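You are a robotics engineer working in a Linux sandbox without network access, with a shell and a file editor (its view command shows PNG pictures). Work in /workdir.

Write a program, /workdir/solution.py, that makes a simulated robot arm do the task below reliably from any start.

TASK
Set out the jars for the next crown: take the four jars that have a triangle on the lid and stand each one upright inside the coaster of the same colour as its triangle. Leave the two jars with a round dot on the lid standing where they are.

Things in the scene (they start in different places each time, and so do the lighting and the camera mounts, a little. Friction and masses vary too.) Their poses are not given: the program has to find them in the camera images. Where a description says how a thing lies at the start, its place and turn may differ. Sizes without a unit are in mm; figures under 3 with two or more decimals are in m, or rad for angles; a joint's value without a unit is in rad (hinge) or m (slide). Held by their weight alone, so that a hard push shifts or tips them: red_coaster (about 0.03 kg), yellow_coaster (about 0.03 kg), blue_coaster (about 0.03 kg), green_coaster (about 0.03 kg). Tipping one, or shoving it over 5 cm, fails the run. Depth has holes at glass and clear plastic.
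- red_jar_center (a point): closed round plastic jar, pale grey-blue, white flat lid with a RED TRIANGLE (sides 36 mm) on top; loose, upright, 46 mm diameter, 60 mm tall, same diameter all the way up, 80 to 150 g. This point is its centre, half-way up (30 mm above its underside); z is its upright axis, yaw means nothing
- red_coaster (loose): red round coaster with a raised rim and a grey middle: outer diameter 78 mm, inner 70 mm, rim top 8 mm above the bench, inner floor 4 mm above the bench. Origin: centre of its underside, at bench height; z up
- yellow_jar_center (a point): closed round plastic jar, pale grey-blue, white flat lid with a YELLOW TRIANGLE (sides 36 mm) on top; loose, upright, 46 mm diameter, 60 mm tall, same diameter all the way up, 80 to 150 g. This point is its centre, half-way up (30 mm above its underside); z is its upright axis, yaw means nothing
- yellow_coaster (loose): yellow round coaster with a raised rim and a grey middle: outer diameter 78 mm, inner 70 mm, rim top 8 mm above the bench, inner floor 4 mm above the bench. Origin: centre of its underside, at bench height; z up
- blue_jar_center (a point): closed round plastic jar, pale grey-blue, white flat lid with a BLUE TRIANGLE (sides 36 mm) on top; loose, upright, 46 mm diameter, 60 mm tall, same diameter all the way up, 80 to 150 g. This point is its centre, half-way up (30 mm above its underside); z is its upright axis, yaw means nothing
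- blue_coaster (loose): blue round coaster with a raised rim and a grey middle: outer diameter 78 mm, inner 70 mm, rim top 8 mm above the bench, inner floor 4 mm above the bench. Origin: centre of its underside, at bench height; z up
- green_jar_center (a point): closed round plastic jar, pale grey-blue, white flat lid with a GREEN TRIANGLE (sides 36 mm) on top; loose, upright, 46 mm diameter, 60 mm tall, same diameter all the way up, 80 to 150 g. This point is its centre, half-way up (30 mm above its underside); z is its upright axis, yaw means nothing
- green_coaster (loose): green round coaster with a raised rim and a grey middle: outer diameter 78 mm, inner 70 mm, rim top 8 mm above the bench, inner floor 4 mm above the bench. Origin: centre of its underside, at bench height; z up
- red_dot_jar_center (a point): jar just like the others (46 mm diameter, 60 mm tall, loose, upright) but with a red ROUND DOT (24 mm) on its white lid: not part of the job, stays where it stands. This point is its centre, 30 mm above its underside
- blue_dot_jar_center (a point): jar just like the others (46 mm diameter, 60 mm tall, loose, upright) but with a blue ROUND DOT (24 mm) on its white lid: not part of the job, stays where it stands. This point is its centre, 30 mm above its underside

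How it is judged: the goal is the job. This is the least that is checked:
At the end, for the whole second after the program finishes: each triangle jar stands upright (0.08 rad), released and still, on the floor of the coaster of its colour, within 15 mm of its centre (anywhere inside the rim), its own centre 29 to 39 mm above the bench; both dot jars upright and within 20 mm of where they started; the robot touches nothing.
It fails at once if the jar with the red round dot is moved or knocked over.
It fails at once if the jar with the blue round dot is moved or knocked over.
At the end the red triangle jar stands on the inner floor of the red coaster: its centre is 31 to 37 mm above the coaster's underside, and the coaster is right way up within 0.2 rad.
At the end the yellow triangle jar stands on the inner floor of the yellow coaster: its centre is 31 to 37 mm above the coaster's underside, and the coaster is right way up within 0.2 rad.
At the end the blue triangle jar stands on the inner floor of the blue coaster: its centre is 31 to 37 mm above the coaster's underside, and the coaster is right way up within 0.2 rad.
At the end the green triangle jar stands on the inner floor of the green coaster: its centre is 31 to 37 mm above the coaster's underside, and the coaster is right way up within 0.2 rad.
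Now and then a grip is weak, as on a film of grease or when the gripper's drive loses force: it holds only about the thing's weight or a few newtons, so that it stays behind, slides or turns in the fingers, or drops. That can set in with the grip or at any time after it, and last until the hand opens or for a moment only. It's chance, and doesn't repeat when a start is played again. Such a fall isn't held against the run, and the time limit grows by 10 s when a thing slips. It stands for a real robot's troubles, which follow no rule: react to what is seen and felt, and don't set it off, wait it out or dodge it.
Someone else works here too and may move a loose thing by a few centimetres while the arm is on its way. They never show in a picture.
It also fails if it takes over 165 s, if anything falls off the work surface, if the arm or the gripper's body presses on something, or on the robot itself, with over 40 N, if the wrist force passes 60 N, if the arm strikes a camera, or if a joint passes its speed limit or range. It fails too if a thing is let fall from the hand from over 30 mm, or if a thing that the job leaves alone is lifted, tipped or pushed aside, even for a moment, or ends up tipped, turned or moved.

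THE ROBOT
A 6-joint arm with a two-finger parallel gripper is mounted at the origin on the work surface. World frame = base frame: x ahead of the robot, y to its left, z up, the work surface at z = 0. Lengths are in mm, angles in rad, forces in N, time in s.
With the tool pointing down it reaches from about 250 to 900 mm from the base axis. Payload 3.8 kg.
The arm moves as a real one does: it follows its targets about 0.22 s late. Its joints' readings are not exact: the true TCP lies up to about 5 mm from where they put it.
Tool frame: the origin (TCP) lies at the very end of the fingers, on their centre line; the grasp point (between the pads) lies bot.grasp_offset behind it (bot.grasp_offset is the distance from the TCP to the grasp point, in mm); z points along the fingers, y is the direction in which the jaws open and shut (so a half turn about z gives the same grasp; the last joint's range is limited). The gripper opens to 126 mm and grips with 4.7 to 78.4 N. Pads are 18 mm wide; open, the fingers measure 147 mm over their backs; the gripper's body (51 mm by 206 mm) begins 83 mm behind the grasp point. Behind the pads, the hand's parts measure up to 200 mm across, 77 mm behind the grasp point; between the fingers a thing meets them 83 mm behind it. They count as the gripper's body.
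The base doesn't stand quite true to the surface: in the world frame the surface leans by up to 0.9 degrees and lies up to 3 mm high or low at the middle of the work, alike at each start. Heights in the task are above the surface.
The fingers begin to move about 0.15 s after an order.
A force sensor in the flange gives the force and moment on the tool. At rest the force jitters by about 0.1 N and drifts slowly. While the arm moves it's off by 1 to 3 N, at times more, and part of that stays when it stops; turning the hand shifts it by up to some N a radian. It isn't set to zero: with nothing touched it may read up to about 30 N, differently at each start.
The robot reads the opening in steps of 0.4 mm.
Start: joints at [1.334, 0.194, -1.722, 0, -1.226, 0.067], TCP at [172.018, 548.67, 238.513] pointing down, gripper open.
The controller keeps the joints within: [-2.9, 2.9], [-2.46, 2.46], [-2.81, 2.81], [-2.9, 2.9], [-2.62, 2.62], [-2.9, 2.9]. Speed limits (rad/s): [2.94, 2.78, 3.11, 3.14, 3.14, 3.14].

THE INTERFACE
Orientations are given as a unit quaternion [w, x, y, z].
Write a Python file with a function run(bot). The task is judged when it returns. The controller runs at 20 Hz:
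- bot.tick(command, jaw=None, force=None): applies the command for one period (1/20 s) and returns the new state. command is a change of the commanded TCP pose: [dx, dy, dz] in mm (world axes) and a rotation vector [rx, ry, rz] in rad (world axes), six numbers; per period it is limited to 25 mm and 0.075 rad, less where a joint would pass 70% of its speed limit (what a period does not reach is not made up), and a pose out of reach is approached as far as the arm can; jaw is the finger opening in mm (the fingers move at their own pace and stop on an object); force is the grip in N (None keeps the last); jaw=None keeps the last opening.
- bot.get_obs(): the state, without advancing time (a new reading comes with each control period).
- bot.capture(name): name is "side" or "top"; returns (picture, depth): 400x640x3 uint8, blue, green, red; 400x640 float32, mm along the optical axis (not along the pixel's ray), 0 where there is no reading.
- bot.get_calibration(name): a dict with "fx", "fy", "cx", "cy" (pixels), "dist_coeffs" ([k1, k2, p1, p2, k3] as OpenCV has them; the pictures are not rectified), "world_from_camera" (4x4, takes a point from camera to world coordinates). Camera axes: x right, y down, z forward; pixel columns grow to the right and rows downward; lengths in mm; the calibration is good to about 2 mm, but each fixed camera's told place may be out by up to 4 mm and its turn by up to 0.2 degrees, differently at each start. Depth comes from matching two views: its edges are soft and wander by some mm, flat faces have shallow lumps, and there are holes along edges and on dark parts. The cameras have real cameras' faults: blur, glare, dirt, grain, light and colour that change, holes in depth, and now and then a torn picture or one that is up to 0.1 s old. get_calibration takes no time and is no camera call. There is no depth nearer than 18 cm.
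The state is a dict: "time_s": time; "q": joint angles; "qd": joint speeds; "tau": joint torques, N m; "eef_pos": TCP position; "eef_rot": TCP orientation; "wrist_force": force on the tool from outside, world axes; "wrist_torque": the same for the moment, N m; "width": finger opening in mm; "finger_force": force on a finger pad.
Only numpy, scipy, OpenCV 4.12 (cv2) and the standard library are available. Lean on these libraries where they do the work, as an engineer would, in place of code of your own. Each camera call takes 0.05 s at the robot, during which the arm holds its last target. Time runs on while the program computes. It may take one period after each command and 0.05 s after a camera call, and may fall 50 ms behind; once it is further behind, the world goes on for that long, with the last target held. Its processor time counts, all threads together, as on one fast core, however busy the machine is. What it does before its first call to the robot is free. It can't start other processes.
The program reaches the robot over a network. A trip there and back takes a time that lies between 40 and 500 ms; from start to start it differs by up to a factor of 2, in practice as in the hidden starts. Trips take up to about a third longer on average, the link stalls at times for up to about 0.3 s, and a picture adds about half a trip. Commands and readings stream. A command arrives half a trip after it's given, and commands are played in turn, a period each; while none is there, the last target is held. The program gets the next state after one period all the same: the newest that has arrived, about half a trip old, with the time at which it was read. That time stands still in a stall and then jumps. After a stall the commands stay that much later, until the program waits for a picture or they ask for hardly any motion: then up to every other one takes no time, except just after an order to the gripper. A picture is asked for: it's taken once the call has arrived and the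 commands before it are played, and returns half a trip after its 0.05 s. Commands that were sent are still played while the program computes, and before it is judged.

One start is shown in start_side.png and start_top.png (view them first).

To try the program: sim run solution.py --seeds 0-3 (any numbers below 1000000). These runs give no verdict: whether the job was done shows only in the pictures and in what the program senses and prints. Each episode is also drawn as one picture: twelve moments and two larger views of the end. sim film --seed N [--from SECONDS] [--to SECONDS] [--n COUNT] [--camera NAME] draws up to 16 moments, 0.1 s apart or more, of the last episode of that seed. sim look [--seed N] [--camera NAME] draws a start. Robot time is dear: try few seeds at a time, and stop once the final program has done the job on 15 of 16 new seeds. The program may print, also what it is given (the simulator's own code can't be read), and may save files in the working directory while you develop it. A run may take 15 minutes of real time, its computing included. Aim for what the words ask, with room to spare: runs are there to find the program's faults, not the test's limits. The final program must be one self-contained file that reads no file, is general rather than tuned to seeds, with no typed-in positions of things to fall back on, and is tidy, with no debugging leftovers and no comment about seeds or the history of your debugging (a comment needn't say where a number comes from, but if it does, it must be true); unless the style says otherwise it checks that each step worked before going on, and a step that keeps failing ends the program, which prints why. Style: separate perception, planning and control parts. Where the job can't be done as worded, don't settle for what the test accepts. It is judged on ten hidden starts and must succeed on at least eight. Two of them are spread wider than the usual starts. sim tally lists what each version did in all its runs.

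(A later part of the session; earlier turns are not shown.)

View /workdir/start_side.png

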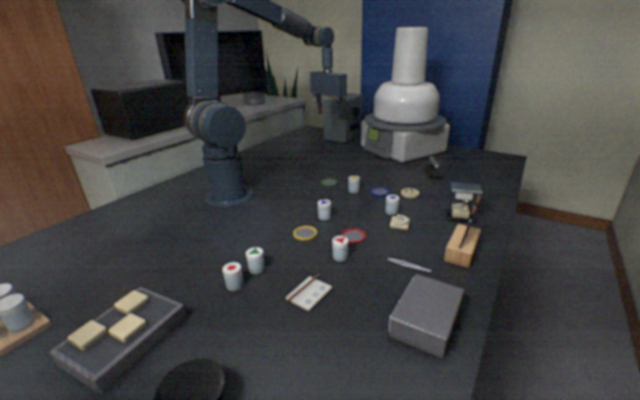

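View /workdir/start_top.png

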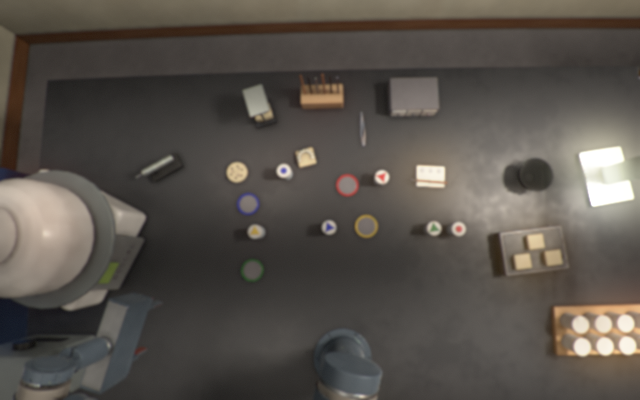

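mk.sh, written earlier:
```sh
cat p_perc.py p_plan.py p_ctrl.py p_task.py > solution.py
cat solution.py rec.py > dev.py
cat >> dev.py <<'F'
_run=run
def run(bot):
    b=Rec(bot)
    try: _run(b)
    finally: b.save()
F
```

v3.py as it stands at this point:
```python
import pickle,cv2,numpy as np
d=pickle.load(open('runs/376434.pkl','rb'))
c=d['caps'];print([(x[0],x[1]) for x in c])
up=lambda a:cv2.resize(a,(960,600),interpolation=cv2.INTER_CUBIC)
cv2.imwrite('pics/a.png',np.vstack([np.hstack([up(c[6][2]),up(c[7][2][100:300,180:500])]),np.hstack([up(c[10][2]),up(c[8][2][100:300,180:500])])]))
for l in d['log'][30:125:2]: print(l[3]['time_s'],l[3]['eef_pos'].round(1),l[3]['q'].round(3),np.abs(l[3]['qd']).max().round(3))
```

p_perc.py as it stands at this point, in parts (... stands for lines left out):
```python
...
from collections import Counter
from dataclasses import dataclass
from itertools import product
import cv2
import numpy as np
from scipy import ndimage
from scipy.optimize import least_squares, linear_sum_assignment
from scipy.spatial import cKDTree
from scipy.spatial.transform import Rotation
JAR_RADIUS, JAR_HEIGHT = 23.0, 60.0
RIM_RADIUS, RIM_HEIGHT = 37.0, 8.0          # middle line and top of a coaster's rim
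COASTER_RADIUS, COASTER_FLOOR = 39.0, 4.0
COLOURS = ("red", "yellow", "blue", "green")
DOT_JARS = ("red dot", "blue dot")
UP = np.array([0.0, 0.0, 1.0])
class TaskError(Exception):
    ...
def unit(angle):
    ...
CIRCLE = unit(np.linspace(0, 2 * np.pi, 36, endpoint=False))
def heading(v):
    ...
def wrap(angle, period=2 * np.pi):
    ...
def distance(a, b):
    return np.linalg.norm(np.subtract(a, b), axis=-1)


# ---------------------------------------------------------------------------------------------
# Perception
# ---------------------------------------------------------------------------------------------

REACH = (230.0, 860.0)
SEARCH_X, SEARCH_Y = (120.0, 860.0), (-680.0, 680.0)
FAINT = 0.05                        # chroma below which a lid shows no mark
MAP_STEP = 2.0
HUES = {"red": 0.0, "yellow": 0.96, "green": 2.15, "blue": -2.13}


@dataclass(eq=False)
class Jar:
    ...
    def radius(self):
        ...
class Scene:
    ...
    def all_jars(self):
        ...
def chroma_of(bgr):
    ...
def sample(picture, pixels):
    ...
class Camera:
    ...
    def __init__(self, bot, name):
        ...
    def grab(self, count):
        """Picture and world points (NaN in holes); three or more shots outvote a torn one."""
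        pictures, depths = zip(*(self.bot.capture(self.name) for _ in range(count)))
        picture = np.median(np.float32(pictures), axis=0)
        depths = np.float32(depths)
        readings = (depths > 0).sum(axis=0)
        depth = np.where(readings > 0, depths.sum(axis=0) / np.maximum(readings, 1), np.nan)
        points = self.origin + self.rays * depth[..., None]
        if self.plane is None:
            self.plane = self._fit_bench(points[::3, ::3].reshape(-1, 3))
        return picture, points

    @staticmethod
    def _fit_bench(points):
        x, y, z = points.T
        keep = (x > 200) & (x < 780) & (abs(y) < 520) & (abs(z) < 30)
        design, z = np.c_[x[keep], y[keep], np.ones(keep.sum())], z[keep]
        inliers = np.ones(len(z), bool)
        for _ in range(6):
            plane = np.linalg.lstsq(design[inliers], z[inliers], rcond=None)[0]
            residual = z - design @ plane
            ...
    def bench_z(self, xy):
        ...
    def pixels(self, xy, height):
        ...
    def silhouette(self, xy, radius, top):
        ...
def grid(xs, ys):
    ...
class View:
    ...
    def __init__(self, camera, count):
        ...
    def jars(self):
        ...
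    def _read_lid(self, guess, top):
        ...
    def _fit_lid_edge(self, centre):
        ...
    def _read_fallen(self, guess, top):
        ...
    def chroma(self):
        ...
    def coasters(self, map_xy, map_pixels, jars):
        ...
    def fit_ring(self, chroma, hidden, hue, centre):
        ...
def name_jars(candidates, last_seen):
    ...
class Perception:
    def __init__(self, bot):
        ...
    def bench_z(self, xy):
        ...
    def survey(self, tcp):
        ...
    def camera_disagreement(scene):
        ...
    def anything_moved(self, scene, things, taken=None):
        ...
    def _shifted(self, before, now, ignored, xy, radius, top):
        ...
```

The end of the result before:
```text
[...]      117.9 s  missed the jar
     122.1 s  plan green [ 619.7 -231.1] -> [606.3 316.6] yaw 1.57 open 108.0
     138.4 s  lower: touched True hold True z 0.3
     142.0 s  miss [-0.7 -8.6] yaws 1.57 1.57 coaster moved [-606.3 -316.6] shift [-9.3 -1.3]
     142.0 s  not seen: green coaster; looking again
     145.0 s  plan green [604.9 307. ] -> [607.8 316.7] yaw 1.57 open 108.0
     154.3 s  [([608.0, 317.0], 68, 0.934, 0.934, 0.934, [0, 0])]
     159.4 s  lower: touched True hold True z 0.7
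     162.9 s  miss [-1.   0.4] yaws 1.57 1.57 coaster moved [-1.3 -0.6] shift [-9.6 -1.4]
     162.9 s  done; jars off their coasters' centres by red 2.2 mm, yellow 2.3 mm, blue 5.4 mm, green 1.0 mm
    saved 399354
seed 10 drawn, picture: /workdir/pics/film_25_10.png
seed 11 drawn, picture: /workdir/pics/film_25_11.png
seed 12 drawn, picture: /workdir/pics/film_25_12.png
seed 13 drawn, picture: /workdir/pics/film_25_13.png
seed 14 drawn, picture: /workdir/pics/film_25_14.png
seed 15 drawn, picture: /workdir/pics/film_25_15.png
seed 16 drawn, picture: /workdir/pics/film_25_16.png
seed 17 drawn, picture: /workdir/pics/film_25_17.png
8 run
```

```bash
cd /workdir; cat > an.py <<'E'
exec(open('load.py').read())
import os
rows=[]
for f in sorted(glob.glob('runs/*.pkl')):
    k=os.path.basename(f)[:-4];d=load(k);S=[(t,s) for p,s,j,t in surveys(d) if not globals().update(P=p)]
    L=[l[3] for l in d['log']];T=np.array([o['time_s'] for o in L]);H=np.array([o['finger_force']>3 for o in L])
    st=np.nonzero(H[1:]&~H[:-1])[0]+1;en=np.nonzero(~H[1:]&H[:-1])[0]
    print(k,'planes',P.top.plane.round(4),P.side.plane.round(4))
    for a,b in zip(st,en):
        if b-a<60: continue
        A,Bo=L[a+4],L[b]
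        s0=[s for t,s in S if t<T[a]][-1];s1=[s for t,s in S if t>T[b]]
        if not s1: continue
        c=min(s0.jars,key=lambda n:distance(s0.jars[n].xy,A['eef_pos'][:2]))
        if c not in s1[0].jars: continue
        yw=lambda o:heading(Rotation.from_quat(o['eef_rot'],scalar_first=True).apply([1,0,0]))
        r=(k,c,s0.jars[c].xy,A['eef_pos'][:2],yw(A),s1[0].jars[c].xy,Bo['eef_pos'][:2],yw(Bo))
        rows.append(r);e0=r[2]-r[3];e1=r[5]-r[6]
        print('  %-6s'%c,r[2].round(),r[5].round(),'yaw %.2f %.2f'%(r[4],r[7]),'seen-read pick',e0.round(1),'place',e1.round(1),'along diff %.1f  travel along %.0f across %.1f'%(e1@unit(r[7])-e0@unit(r[4]),(r[6]-r[3])@unit(r[7]),e1@unit(r[7]+np.pi/2)))
pickle.dump(rows,open('rows.pk','wb'))
E
python3 an.py
```

View /workdir/pics/film_25_11.png

```bash
cd /workdir; cat > v7.py <<'E'
exec(open('load.py').read())
ims=[]
for k,ts in ((367976,(0.3,43,82,164)),(399354,(110,121,141,162))):
    d=load(k);row=[]
    for t in ts:
        c=min((c for c in d['caps'] if c[0]=='top'),key=lambda c:abs(c[1]-t))
        row.append(cv2.resize(c[2][130:290,190:470],None,fx=3.3,fy=3.3,interpolation=cv2.INTER_CUBIC))
    ims+= [np.hstack(row[:2]),np.hstack(row[2:])]
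cv2.imwrite('pics/a.png',np.vstack(ims))
for c,j,f,o in load(399354)['log'][::2]:
    if 113.5<o['time_s']<119: print(round(o['time_s'],2),o['eef_pos'].round(),j,round(o['width'],1),round(o['finger_force'],1),o['wrist_force'].round(1))
print([(c[0],c[1]) for c in d['caps'] if 108<c[1]<123])
E
python3 v7.py
```

View /workdir/pics/a.png

```text
366325 planes [ 0.0122  0.0083 -3.4941] [ 0.0125  0.0085 -6.6958]
  green  [389. 302.] [ 479. -302.] yaw 1.18 1.18 seen-read pick [-1.1  0.7] place [-2.3  9. ] along diff 7.3  travel along -532 across 5.6
  blue   [ 398. -172.] [437. 138.] yaw 1.37 1.37 seen-read pick [-4.2  1.9] place [-6.1 -1.6] along diff -3.8  travel along 316 across 5.7
  red    [461. 380.] [589. -30.] yaw 1.37 1.37 seen-read pick [-4.9  2.3] place [-4.6  7. ] along diff 4.6  travel along -381 across 5.8
  yellow [ 559. -221.] [612. 132.] yaw 1.37 1.37 seen-read pick [-4.5  1.7] place [-6.3 -1.5] along diff -3.5  travel along 361 across 5.9
  green  [ 479. -302.] [ 483. -311.] yaw 1.57 1.57 seen-read pick [-4.9  1.7] place [-3.5  1.8] along diff 0.1  travel along -8 across 3.5
367976 planes [0.0122 0.0067 1.926 ] [ 0.0143  0.0094 -3.2371]
  green  [444. -24.] [597. 296.] yaw -0.59 -0.59 seen-read pick [-3.8  2.6] place [-7.7 -4.5] along diff 0.7  travel along -51 across -8.0
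  yellow [ 448. -135.] [ 544. -250.] yaw -0.59 -0.59 seen-read pick [-6.7 -2. ] place [-6.5  2.3] along diff -2.2  travel along 147 across -1.7
  red    [579. 188.] [565.  17.] yaw -0.98 -0.98 seen-read pick [-5.1 -0. ] place [-9.  -0.4] along diff -1.8  travel along 137 across -7.6
  yellow [ 544. -249.] [ 545. -256.] yaw -0.98 -0.98 seen-read pick [-7.3 -0.2] place [-5.6 -0. ] along diff 0.8  travel along 6 across -4.7
  green  [598. 296.] [594. 297.] yaw -0.98 -0.98 seen-read pick [-6.5  0.4] place [-10.6  -2.4] along diff 0.0  travel along -3 across -10.1
  blue   [392. 437.] [ 682. -193.] yaw -0.98 -0.98 seen-read pick [-8.3 -0.4] place [-11.5   7.5] along diff -8.3  travel along 693 across -5.4
  blue   [ 682. -193.] [ 686. -199.] yaw -0.98 -0.98 seen-read pick [-7.2  0.2] place [-6.8  0.6] along diff -0.1  travel along 8 across -5.4
  green  [593. 297.] [594. 298.] yaw -0.98 -0.98 seen-read pick [-7.   0.5] place [-11.5  -2.2] along diff -0.2  travel along -1 across -10.8
372419 planes [ 0.0145  0.0058 -5.6874] [ 1.7500e-02  8.2000e-03 -1.0265e+01]
  green  [441. 187.] [433. 325.] yaw 1.18 1.18 seen-read pick [-0.2 -0.5] place [-3.   0.3] along diff -0.4  travel along 125 across 2.8
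  blue   [ 483. -196.] [472.  80.] yaw 0.39 0.39 seen-read pick [-2.   0.3] place [-3.1 -1.7] along diff -1.8  travel along 98 across -0.4
  red    [601. -85.] [642. 258.] yaw 1.37 1.38 seen-read pick [-2.  -1.4] place [-6.  -3.1] along diff -2.4  travel along 347 across 5.3
  yellow [ 522. -432.] [483. -83.] yaw 0.98 0.98 seen-read pick [-4.5 -1.5] place [-7.1 -3.1] along diff -2.8  travel along 272 across 4.2
380791 planes [ 1.57000e-02  9.80000e-03 -1.91716e+01] [ 1.3600e-02  7.5000e-03 -8.8069e+00]
  yellow [467. 280.] [ 445. -444.] yaw 1.18 1.18 seen-read pick [ 3.4 -0.5] place [-0.5  2.8] along diff 1.5  travel along -680 across 1.5
  blue   [519.  -2.] [589. 260.] yaw -0.59 -0.59 seen-read pick [0. 1.] place [1.5 1.7] along diff 0.8  travel along -88 across 2.2
  red    [590. -54.] [ 434. -118.] yaw -1.18 -1.18 seen-read pick [0.2 2.4] place [-2.7  2.1] along diff -0.8  travel along 1 across -1.7
  green  [ 619. -231.] [365. 247.] yaw -1.18 -1.18 seen-read pick [-1.3  1.4] place [-3.2  1.3] along diff -0.7  travel along -538 across -2.5
391550 planes [ 1.46000e-02  6.40000e-03 -1.12424e+01] [ 0.0144  0.0073 -6.9563]
  blue   [427. 249.] [ 402. -253.] yaw 0.39 0.39 seen-read pick [-1.3  1.5] place [-0.4  7.2] along diff 3.1  travel along -219 across 6.8
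  green  [ 443. -177.] [582.  39.] yaw 0.59 0.59 seen-read pick [-2.8  4.8] place [-4.7  5.6] along diff -1.2  travel along 237 across 7.3
  blue   [ 402. -253.] [ 400. -261.] yaw 0.59 0.59 seen-read pick [-3.6  5.7] place [-3.4  6. ] along diff 0.3  travel along -5 across 6.9
  red    [ 387. -366.] [506. 134.] yaw 0.79 0.79 seen-read pick [-3.3  5.4] place [-6.7  3.9] along diff -3.4  travel along 442 across 7.5
  yellow [ 595. -107.] [ 644. -200.] yaw 0.79 0.79 seen-read pick [-4.1  5.6] place [-3.6  6. ] along diff 0.8  travel along -31 across 6.8
394302 planes [ 1.6000e-02  7.1000e-03 -8.9436e+00] [ 0.0109  0.0079 -3.2512]
  green  [477.  48.] [ 647. -136.] yaw 1.96 1.96 seen-read pick [ 2.2 -0.4] place [0.7 0.4] along diff 1.4  travel along -236 across -0.8
  yellow [ 449. -386.] [518. 346.] yaw 1.37 1.37 seen-read pick [ 1.5 -0.5] place [-2.7 -3.5] along diff -3.7  travel along 735 across 2.0
  yellow [518. 346.] [523. 350.] yaw 0.98 0.98 seen-read pick [-0.3  1.7] place [-1.4  1.7] along diff -0.7  travel along 7 across 2.1
  red    [647. -39.] [552. 226.] yaw -0.78 -0.79 seen-read pick [-0.7  1.5] place [-1.1  0.5] along diff 0.5  travel along -254 across -0.4
  blue   [659. 193.] [435. -98.] yaw -0.79 -0.79 seen-read pick [-0.4  0.9] place [-0.9  2.2] along diff -1.3  travel along 49 across 0.9
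396574 planes [0.0138 0.0095 2.0823] [0.0102 0.011  2.3884]
  green  [363. 443.] [ 405. -155.] yaw 1.18 1.18 seen-read pick [-1.7  1.1] place [ 2.4 17.5] along diff 16.7  travel along -553 across 4.5
  green  [ 405. -155.] [ 406. -162.] yaw -0.20 -0.20 seen-read pick [-2.1  0.9] place [-2.1  3.3] along diff -0.4  travel along 2 across 2.9
  red    [ 611. -175.] [546.   2.] yaw -0.20 -0.20 seen-read pick [-1.3  3.1] place [-1.1 -0.3] along diff 0.8  travel along -99 across -0.5
  blue   [564. 205.] [445. -65.] yaw 0.39 0.39 seen-read pick [-1.4  0.8] place [-0.   3.5] along diff 2.4  travel along -215 across 3.3
  yellow [ 521. -389.] [ 513. -273.] yaw 0.39 0.39 seen-read pick [-2.9  1.3] place [-5.6  5.2] along diff -1.0  travel along 38 across 6.9
  yellow [ 509. -269.] [ 515. -275.] yaw 0.39 0.39 seen-read pick [-4.4  3.3] place [-5.5  5.6] along diff -0.1  travel along 3 across 7.2
399354 planes [0.0121 0.0092 4.3127] [ 1.64000e-02  7.40000e-03 -1.33141e+01]
  red    [ 448. -177.] [467. 228.] yaw 1.77 1.77 seen-read pick [-0.7 -1.5] place [ -7.2 -10.7] along diff -7.7  travel along 401 across 9.1
  red    [467. 228.] [471. 237.] yaw 1.77 1.77 seen-read pick [-7.4 -2.5] place [-8.6 -2.8] along diff -0.0  travel along 8 across 9.0
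  blue   [ 494. -247.] [352. 425.] yaw 1.37 1.38 seen-read pick [-7.7 -3. ] place [-11.  -13.6] along diff -11.1  travel along 643 across 8.1
  blue   [352. 425.] [352. 430.] yaw 1.37 1.37 seen-read pick [-7.7 -2.6] place [-8.8 -6.3] along diff -3.9  travel along 8 across 7.4
  yellow [ 421. -318.] [520.  52.] yaw 1.37 1.37 seen-read pick [-7.6 -3.2] place [-12.9  -9.5] along diff -7.3  travel along 389 across 10.8
  yellow [520.  52.] [525.  54.] yaw 1.57 1.57 seen-read pick [-9.6 -2.1] place [-9.9 -4.6] along diff -2.6  travel along 5 across 9.9
  green  [ 620. -231.] [606. 308.] yaw 1.57 1.57 seen-read pick [-9.1 -2.3] place [-10.  -10.8] along diff -8.5  travel along 548 across 10.0
  green  [605. 307.] [607. 317.] yaw 1.57 1.57 seen-read pick [-9.3 -2.1] place [-10.8  -2.1] along diff -0.0  travel along 10 across 10.8
```

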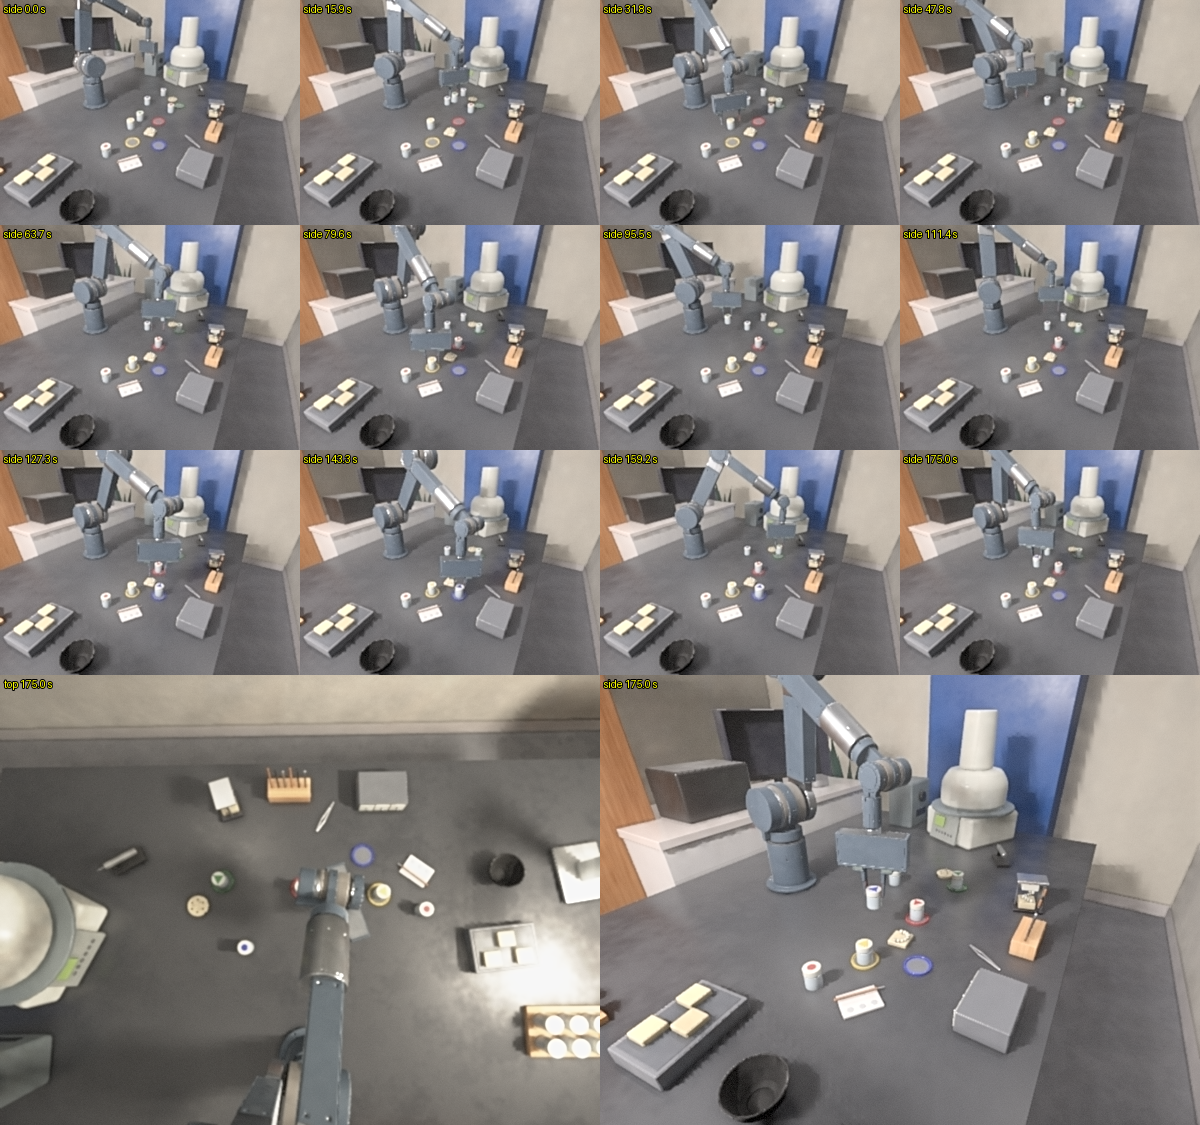

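```text
113.58 [419. -47. 119.] None 108.1 0.0 [21.4  4.8 -6.6]
113.67 [450. -65. 119.] None 108.1 0.0 [20.8  3.9 -6.4]
113.78 [489. -89. 119.] None 108.1 0.0 [22.4  2.8 -7.2]
113.87 [ 517. -106.  119.] None 108.1 0.0 [22.2  3.4 -7.5]
113.98 [ 553. -129.  119.] None 108.1 0.0 [22.4  2.8 -7.8]
114.08 [ 577. -145.  119.] None 108.1 0.0 [22.5  3.5 -7.5]
114.19 [ 602. -160.  119.] None 108.1 0.0 [21.9  2.8 -7.8]
114.28 [ 615. -169.  118.] None 108.1 0.0 [22.   2.6 -7.6]
114.35 [ 622. -174.  118.] None 108.1 0.0 [22.4  2.3 -7.6]
114.48 [ 628. -178.  118.] None 108.1 0.0 [22.   3.2 -7.8]
114.54 [ 629. -179.  118.] None 108.1 0.0 [21.7  3.1 -7.5]
114.67 [ 630. -180.  119.] 108.0 108.1 0.0 [21.2  3.4 -7.1]
115.12 [ 631. -180.  119.] None 108.1 0.0 [21.   3.6 -7.4]
115.22 [ 631. -180.  119.] None 108.1 0.0 [21.4  3.6 -7.6]
115.31 [ 631. -180.  119.] None 108.1 0.0 [21.3  3.3 -7.4]
115.41 [ 631. -180.  118.] None 108.1 0.0 [21.5  3.6 -7.7]
115.52 [ 631. -180.  115.] None 108.1 0.0 [21.3  3.1 -7. ]
115.6 [ 633. -181.  111.] None 108.1 0.0 [22.   2.9 -6.2]
115.7 [ 633. -181.  105.] None 108.1 0.0 [22.2  2.8 -6.6]
115.83 [ 632. -181.   94.] None 108.1 0.0 [21.5  3.5 -6.9]
115.92 [ 631. -180.   86.] None 108.1 0.0 [22.   3.4 -7. ]
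116.01 [ 631. -181.   80.] None 108.1 0.0 [21.8  3.9 -6.4]
116.12 [ 631. -181.   71.] None 108.1 0.0 [22.   3.  -7.2]
116.21 [ 631. -181.   65.] None 108.1 0.0 [21.3  3.1 -7.2]
116.3 [ 631. -181.   58.] None 108.1 0.0 [21.8  3.1 -7.2]
116.42 [ 631. -181.   49.] None 108.1 0.0 [22.2  3.1 -7.9]
116.53 [ 631. -181.   41.] None 108.1 0.0 [22.2  2.9 -7.2]
116.6 [ 631. -180.   36.] None 108.1 0.0 [21.7  3.4 -7.3]
116.72 [ 631. -180.   32.] None 108.1 0.0 [21.6  3.3 -7.5]
116.83 [ 631. -181.   32.] 101.59899999999999 108.1 0.0 [22.1  3.4 -7.5]
116.92 [ 631. -181.   32.] 88.58099999999999 108.1 0.0 [21.6  3.3 -7.5]
116.99 [ 632. -181.   32.] 75.56299999999999 108.1 0.0 [22.2  3.4 -7.2]
117.12 [ 631. -181.   31.] 62.544999999999995 107.7 0.0 [21.8  3.1 -7.4]
117.22 [ 631. -181.   31.] 49.526999999999994 97.0 0.0 [21.9  3.3 -7.6]
117.33 [ 631. -181.   31.] 36.509 84.3 0.0 [21.9  3.  -7.3]
117.4 [ 631. -181.   31.] None 74.4 0.0 [21.5  2.9 -7.6]
117.52 [ 631. -181.   31.] None 59.4 0.0 [21.4  3.3 -7.5]
117.6 [ 631. -181.   31.] None 48.3 0.0 [21.3  3.5 -7.1]
117.72 [ 631. -180.   31.] None 44.7 11.9 [21.7  2.8 -4.7]
117.78 [ 631. -180.   31.] None 44.7 11.9 [21.5  2.9 -5. ]
117.9 [ 631. -180.   31.] None 32.1 0.0 [22.1  3.3 -7.4]
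118.01 [ 631. -180.   31.] None 30.1 0.0 [22.   3.4 -7.1]
118.1 [ 631. -180.   31.] None 30.1 0.0 [22.1  3.4 -7.1]
118.21 [ 631. -180.   31.] None 30.1 0.0 [21.9  3.4 -7.3]
118.29 [ 631. -180.   31.] None 32.5 0.0 [21.9  3.2 -7.3]
118.41 [ 631. -180.   31.] None 54.3 0.0 [22.1  3.6 -7.4]
118.52 [ 631. -180.   31.] None 78.4 0.0 [21.6  3.5 -6.9]
118.61 [ 631. -180.   31.] None 99.0 0.0 [21.7  3.4 -6.9]
118.7 [ 631. -180.   31.] None 106.5 0.0 [22.   3.4 -7.2]
118.82 [ 631. -180.   31.] None 107.7 0.0 [22.2  3.5 -7.1]
118.91 [ 631. -180.   31.] None 108.1 0.0 [21.8  3.4 -7.1]
[('top', 111.25), ('top', 111.5917), ('top', 111.8833), ('side', 112.2), ('side', 115.0083), ('top', 122.45), ('top', 122.7583)]
```

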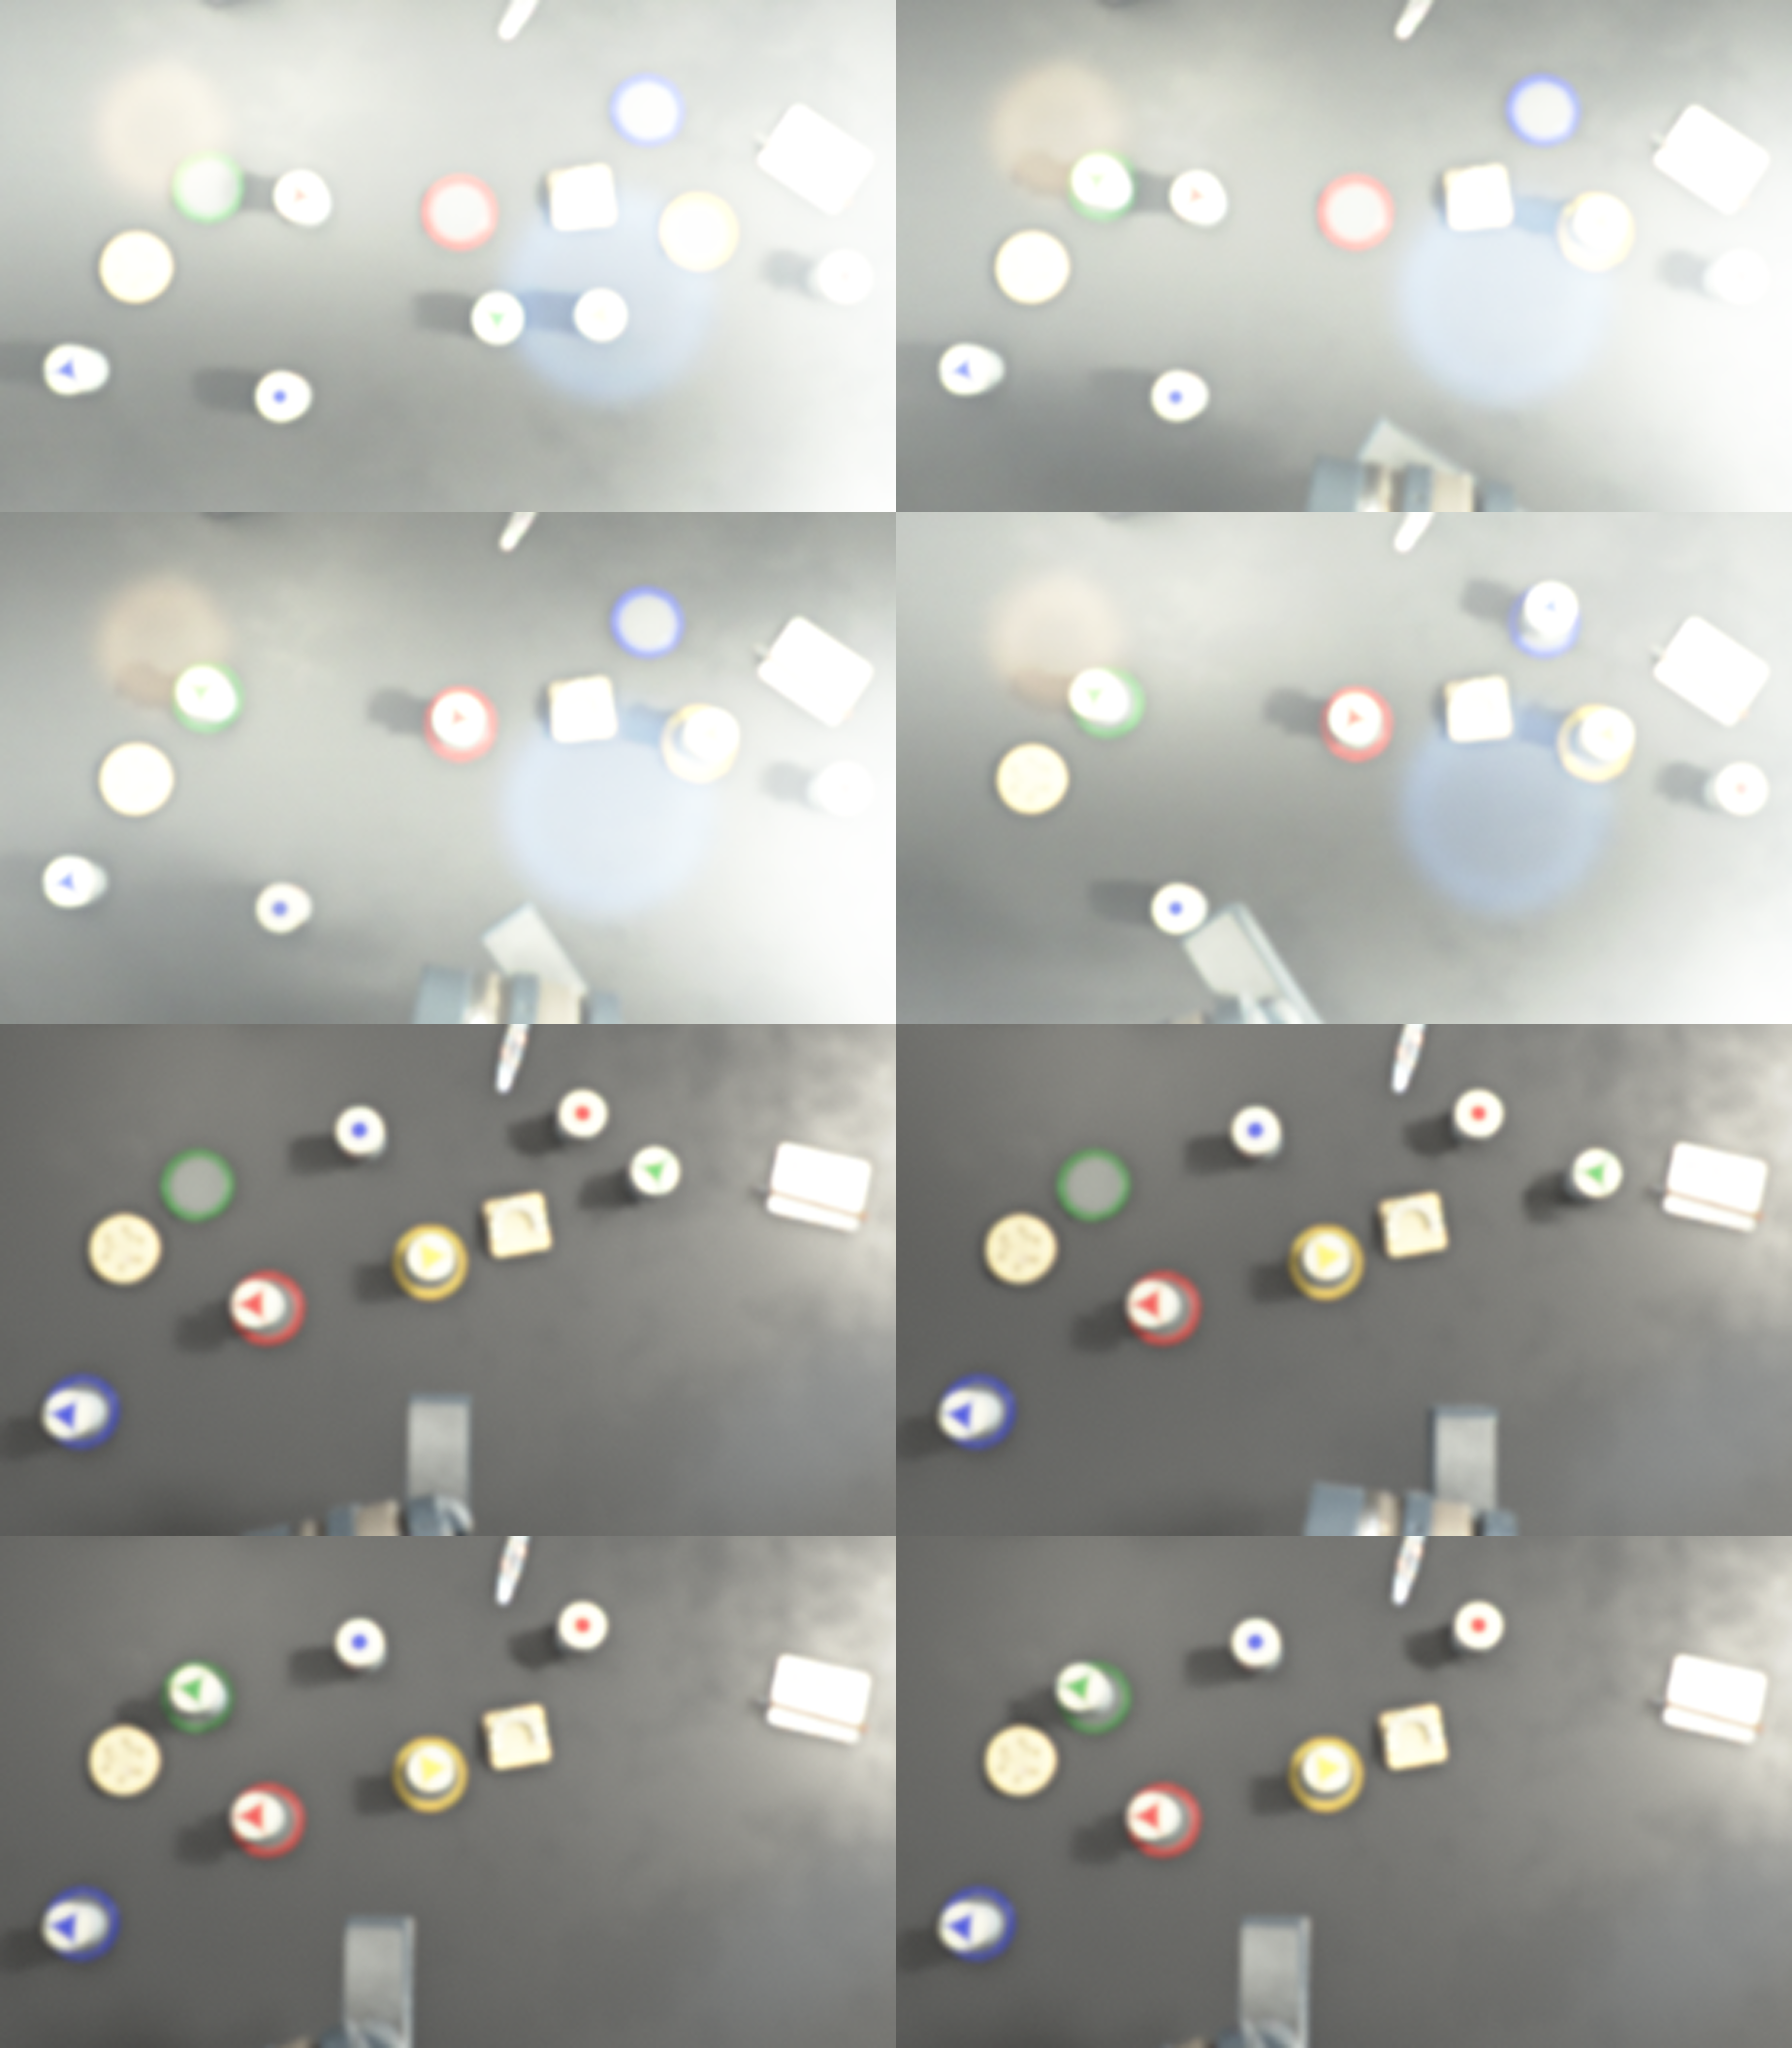

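```bash
cd /workdir; mkdir -p b1; cp runs/* b1/; python3 - <<'E'
def sub(s,a,b):
    assert a in s,a
    return s.replace(a,b)
s=open('p_perc.py').read()
s=sub(s,'''        points = self.origin + self.rays * depth[..., None]
        if self.plane is None:
            self.plane = self._fit_bench(points[::3, ::3].reshape(-1, 3))
        return picture, points
''','''        if self.plane is None:
            self._calibrate(depth)
        return picture, self.origin + self.rays * depth[..., None]

    def _calibrate(self, depth):
        """Find the bench's lean. Its height is known better than depth can tell: it sets the scale."""
        offsets = (self.rays * depth[..., None])[::3, ::3].reshape(-1, 3)
        self.plane = self._fit_bench(self.origin + offsets)
        above_bench = self.origin[2] - self.bench_z(self.origin[:2])
        excess = self.bench_z(WORK_CENTRE)
        self.rays *= (above_bench + excess) / above_bench
        self.plane[2] -= excess
''')
s=sub(s,"REACH = (230.0, 860.0)\n","REACH = (230.0, 860.0)\nWORK_CENTRE = np.array([520.0, 0.0])    # the bench is at z = 0 about here\n")
open('p_perc.py','w').write(s)
E
sh mk.sh; sed -i "s/    print(k,'planes'.*/    print(k,'disagree',P.camera_disagreement(S[0][1]).round(1)); DIS[k]=P.camera_disagreement(S[0][1])/; s/^rows=\[\]/rows=[];DIS={}/; s/pickle.dump(rows,/pickle.dump((rows,DIS),/" an.py; python3 an.py | grep disagree
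cat > reg.py <<'E'
import pickle,numpy as np
np.set_printoptions(suppress=True,linewidth=150)
rows,DIS=pickle.load(open('rows.pk','rb'));ks=sorted(DIS)
u=lambda a:np.array([np.cos(a),np.sin(a)])
def fit(shared,per,show=False):
    def F(p,k):
        q=(p-[520,0])/400;r=p/np.linalg.norm(p)
        f=dict(x=[1,0],y=[0,1],scale=q,rot=[-q[1],q[0]],rad=r,tan=[-r[1],r[0]],xx=[q[0],0],yy=[0,q[1]],xy=[q[1],0],yx=[0,q[0]],dis=DIS[k],xq=[q[1]**2,0])
        M=[f[n] for n in shared]
        for kk in ks: M+=[f[n] if kk==k else [0,0] for n in per]
        return np.array(M,float).T
    A=[];b=[]
    for k,c,s0,r0,y0,s1,r1,y1 in rows:
        e0,e1=s0-r0,s1-r1
        if abs(e1@u(y1)-e0@u(y0))>14: continue
        A+=[u(y1)@F(s1,k)-u(y0)@F(s0,k),u(y1+np.pi/2)@F(s1,k)];b+=[e1@u(y1)-e0@u(y0),e1@u(y1+np.pi/2)]
    A,b=np.array(A),np.array(b);lam=np.r_[np.full(len(shared),.01),np.full(len(per)*len(ks),.35)]
    x=np.linalg.lstsq(np.vstack([A,np.diag(lam)]),np.r_[b,0*lam],rcond=None)[0]
    print(dict(zip(shared,x.round(2).tolist())),per,'rms %.2f'%(b-A@x).std(),'per sd',x[len(shared):].reshape(len(ks),-1).std(0).round(1) if per else '')
    if show: print(x[len(shared):].reshape(len(ks),-1).round(1))
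fit([],['x','y']);fit(['rad'],['x','y']);fit(['scale'],['x','y']);fit(['rad','tan','scale','rot','dis'],['x','y'])
fit(['x','y','xx','yy','xy','yx','dis'],['x','y']);fit(['rad','tan','dis'],['x','y','scale','rot'],1);fit(['x','y','scale','rot','dis'],['x','y','scale','rot'],1)
E
python3 reg.py
cat > v8.py <<'E'
exec(open('load.py').read())
d=load(367976);rows=[]
for p,s,j,t in list(surveys(d))[:10:2]:
    im=np.median([c[2] for c in d['caps'][j:j+3]],0).astype(np.float32)
    b=B(d);b.i=j;p.top.bot=b;st,ly=View(p.top,3).jars()
    print(round(t),[(q.xy.round().tolist(),round(heading(q.chroma),2),round(np.linalg.norm(q.chroma),2),round(q.triangularity,2)) for q in st],len(ly))
    g=np.arange(-40,40,.5);row=[]
    for q in (st+st)[:6]:
        o=sample(im,p.top.pixels(grid(-g,-g)+q.xy,60));row.append(np.clip(255-(255-o)*5,0,255).astype(np.uint8))
    rows.append(np.hstack(row))
rows.append(cv2.resize(s.side_view.picture[150:310,200:520].astype(np.uint8),(960,480),interpolation=cv2.INTER_CUBIC))
cv2.imwrite('pics/a.png',np.vstack(rows))
E
python3 v8.py
```

View /workdir/pics/a.png

```text
366325 disagree [-1.5  3.4]
367976 disagree [-3.3 -1. ]
372419 disagree [-1.   3.1]
380791 disagree [4.7 3.7]
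391550 disagree [-2.3  7. ]
394302 disagree [ 6.2 -0.6]
396574 disagree [ 2.7 -5.9]
399354 disagree [-4.2  8.7]
{} ['x', 'y'] rms 2.41 per sd [2.  2.2]
{'rad': -5.25} ['x', 'y'] rms 1.16 per sd [2.2 1.9]
{'scale': -3.4} ['x', 'y'] rms 1.30 per sd [1.9 2. ]
{'rad': -5.6, 'tan': 1.88, 'scale': 0.54, 'rot': 0.29, 'dis': 0.39} ['x', 'y'] rms 0.99 per sd [0.9 1.7]
{'x': -5.0, 'y': 1.36, 'xx': 0.33, 'yy': -3.5, 'xy': -1.35, 'yx': 1.08, 'dis': 0.38} ['x', 'y'] rms 1.05 per sd [1.  1.4]
{'rad': -5.82, 'tan': 1.07, 'dis': 0.46} ['x', 'y', 'scale', 'rot'] rms 0.70 per sd [0.8 1.7 1.3 0.3]
[[ 1.4  0.   0.9  0.5]
 [-0.7 -0.3  1.1  0.9]
 [ 0.7 -3.9  1.  -0. ]
 [-0.2  0.8 -0.1  0.2]
 [-0.  -0.1  1.1  1.1]
 [ 1.1  1.6  1.6  0.6]
 [-0.1  1.3 -2.8  0.6]
 [-1.1  1.1  1.1  0.2]]
{'x': -5.08, 'y': 1.48, 'scale': -3.25, 'rot': 1.14, 'dis': 0.43} ['x', 'y', 'scale', 'rot'] rms 0.91 per sd [1.1 1.4 1.2 0.6]
[[ 1.1 -0.1 -0.   0.4]
 [-0.5 -0.7  1.  -0. ]
 [ 1.  -3.5  0.7 -0.4]
 [-0.7  0.3 -0.5 -0.1]
 [ 1.   0.9  0.4  0.8]
 [ 1.1  1.2  1.2 -0.7]
 [-1.3  1.1 -3.   0.7]
 [-1.7  0.8  0.3 -0.7]]
0 [([448.0, -137.0], np.float64(0.0), np.float64(0.0), 0.0), ([392.0, 440.0], np.float64(-2.26), np.float64(0.26), np.float64(0.4)), ([445.0, -24.0], np.float64(2.04), np.float64(0.14), np.float64(0.38)), ([581.0, 190.0], np.float64(0.39), np.float64(0.1), np.float64(0.35)), ([362.0, 209.0], np.float64(-2.25), np.float64(0.25), np.float64(0.02))] 0
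26 [([600.0, 299.0], np.float64(1.82), np.float64(0.21), np.float64(0.53)), ([392.0, 440.0], np.float64(-2.28), np.float64(0.25), np.float64(0.39)), ([448.0, -136.0], np.float64(1.05), np.float64(0.08), np.float64(0.43)), ([487.0, -401.0], np.float64(0.29), np.float64(0.09), np.float64(0.01)), ([581.0, 190.0], np.float64(0.1), np.float64(0.35), np.float64(0.46)), ([363.0, 209.0], np.float64(-2.3), np.float64(0.19), np.float64(0.01))] 0
47 [([546.0, -251.0], np.float64(0.0), np.float64(0.0), 0.0), ([600.0, 299.0], np.float64(1.47), np.float64(0.08), np.float64(0.36)), ([580.0, 190.0], np.float64(0.37), np.float64(0.11), np.float64(0.35)), ([392.0, 440.0], np.float64(-2.2), np.float64(0.32), np.float64(0.44)), ([362.0, 209.0], np.float64(-2.25), np.float64(0.26), np.float64(0.03))] 0
83 [([568.0, 17.0], np.float64(0.29), np.float64(0.14), np.float64(0.38)), ([600.0, 299.0], np.float64(1.57), np.float64(0.11), np.float64(0.41)), ([547.0, -259.0], np.float64(0.0), np.float64(0.0), 0.0), ([392.0, 440.0], np.float64(-2.24), np.float64(0.29), np.float64(0.4)), ([362.0, 209.0], np.float64(-2.19), np.float64(0.32), np.float64(0.01))] 0
108 [([596.0, 300.0], np.float64(1.72), np.float64(0.18), np.float64(0.41)), ([568.0, 17.0], np.float64(0.19), np.float64(0.25), np.float64(0.44)), ([548.0, -259.0], np.float64(1.05), np.float64(0.07), np.float64(0.36)), ([487.0, -402.0], np.float64(0.0), np.float64(0.0), 0.0), ([392.0, 440.0], np.float64(-2.19), np.float64(0.33), np.float64(0.45))] 0
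```

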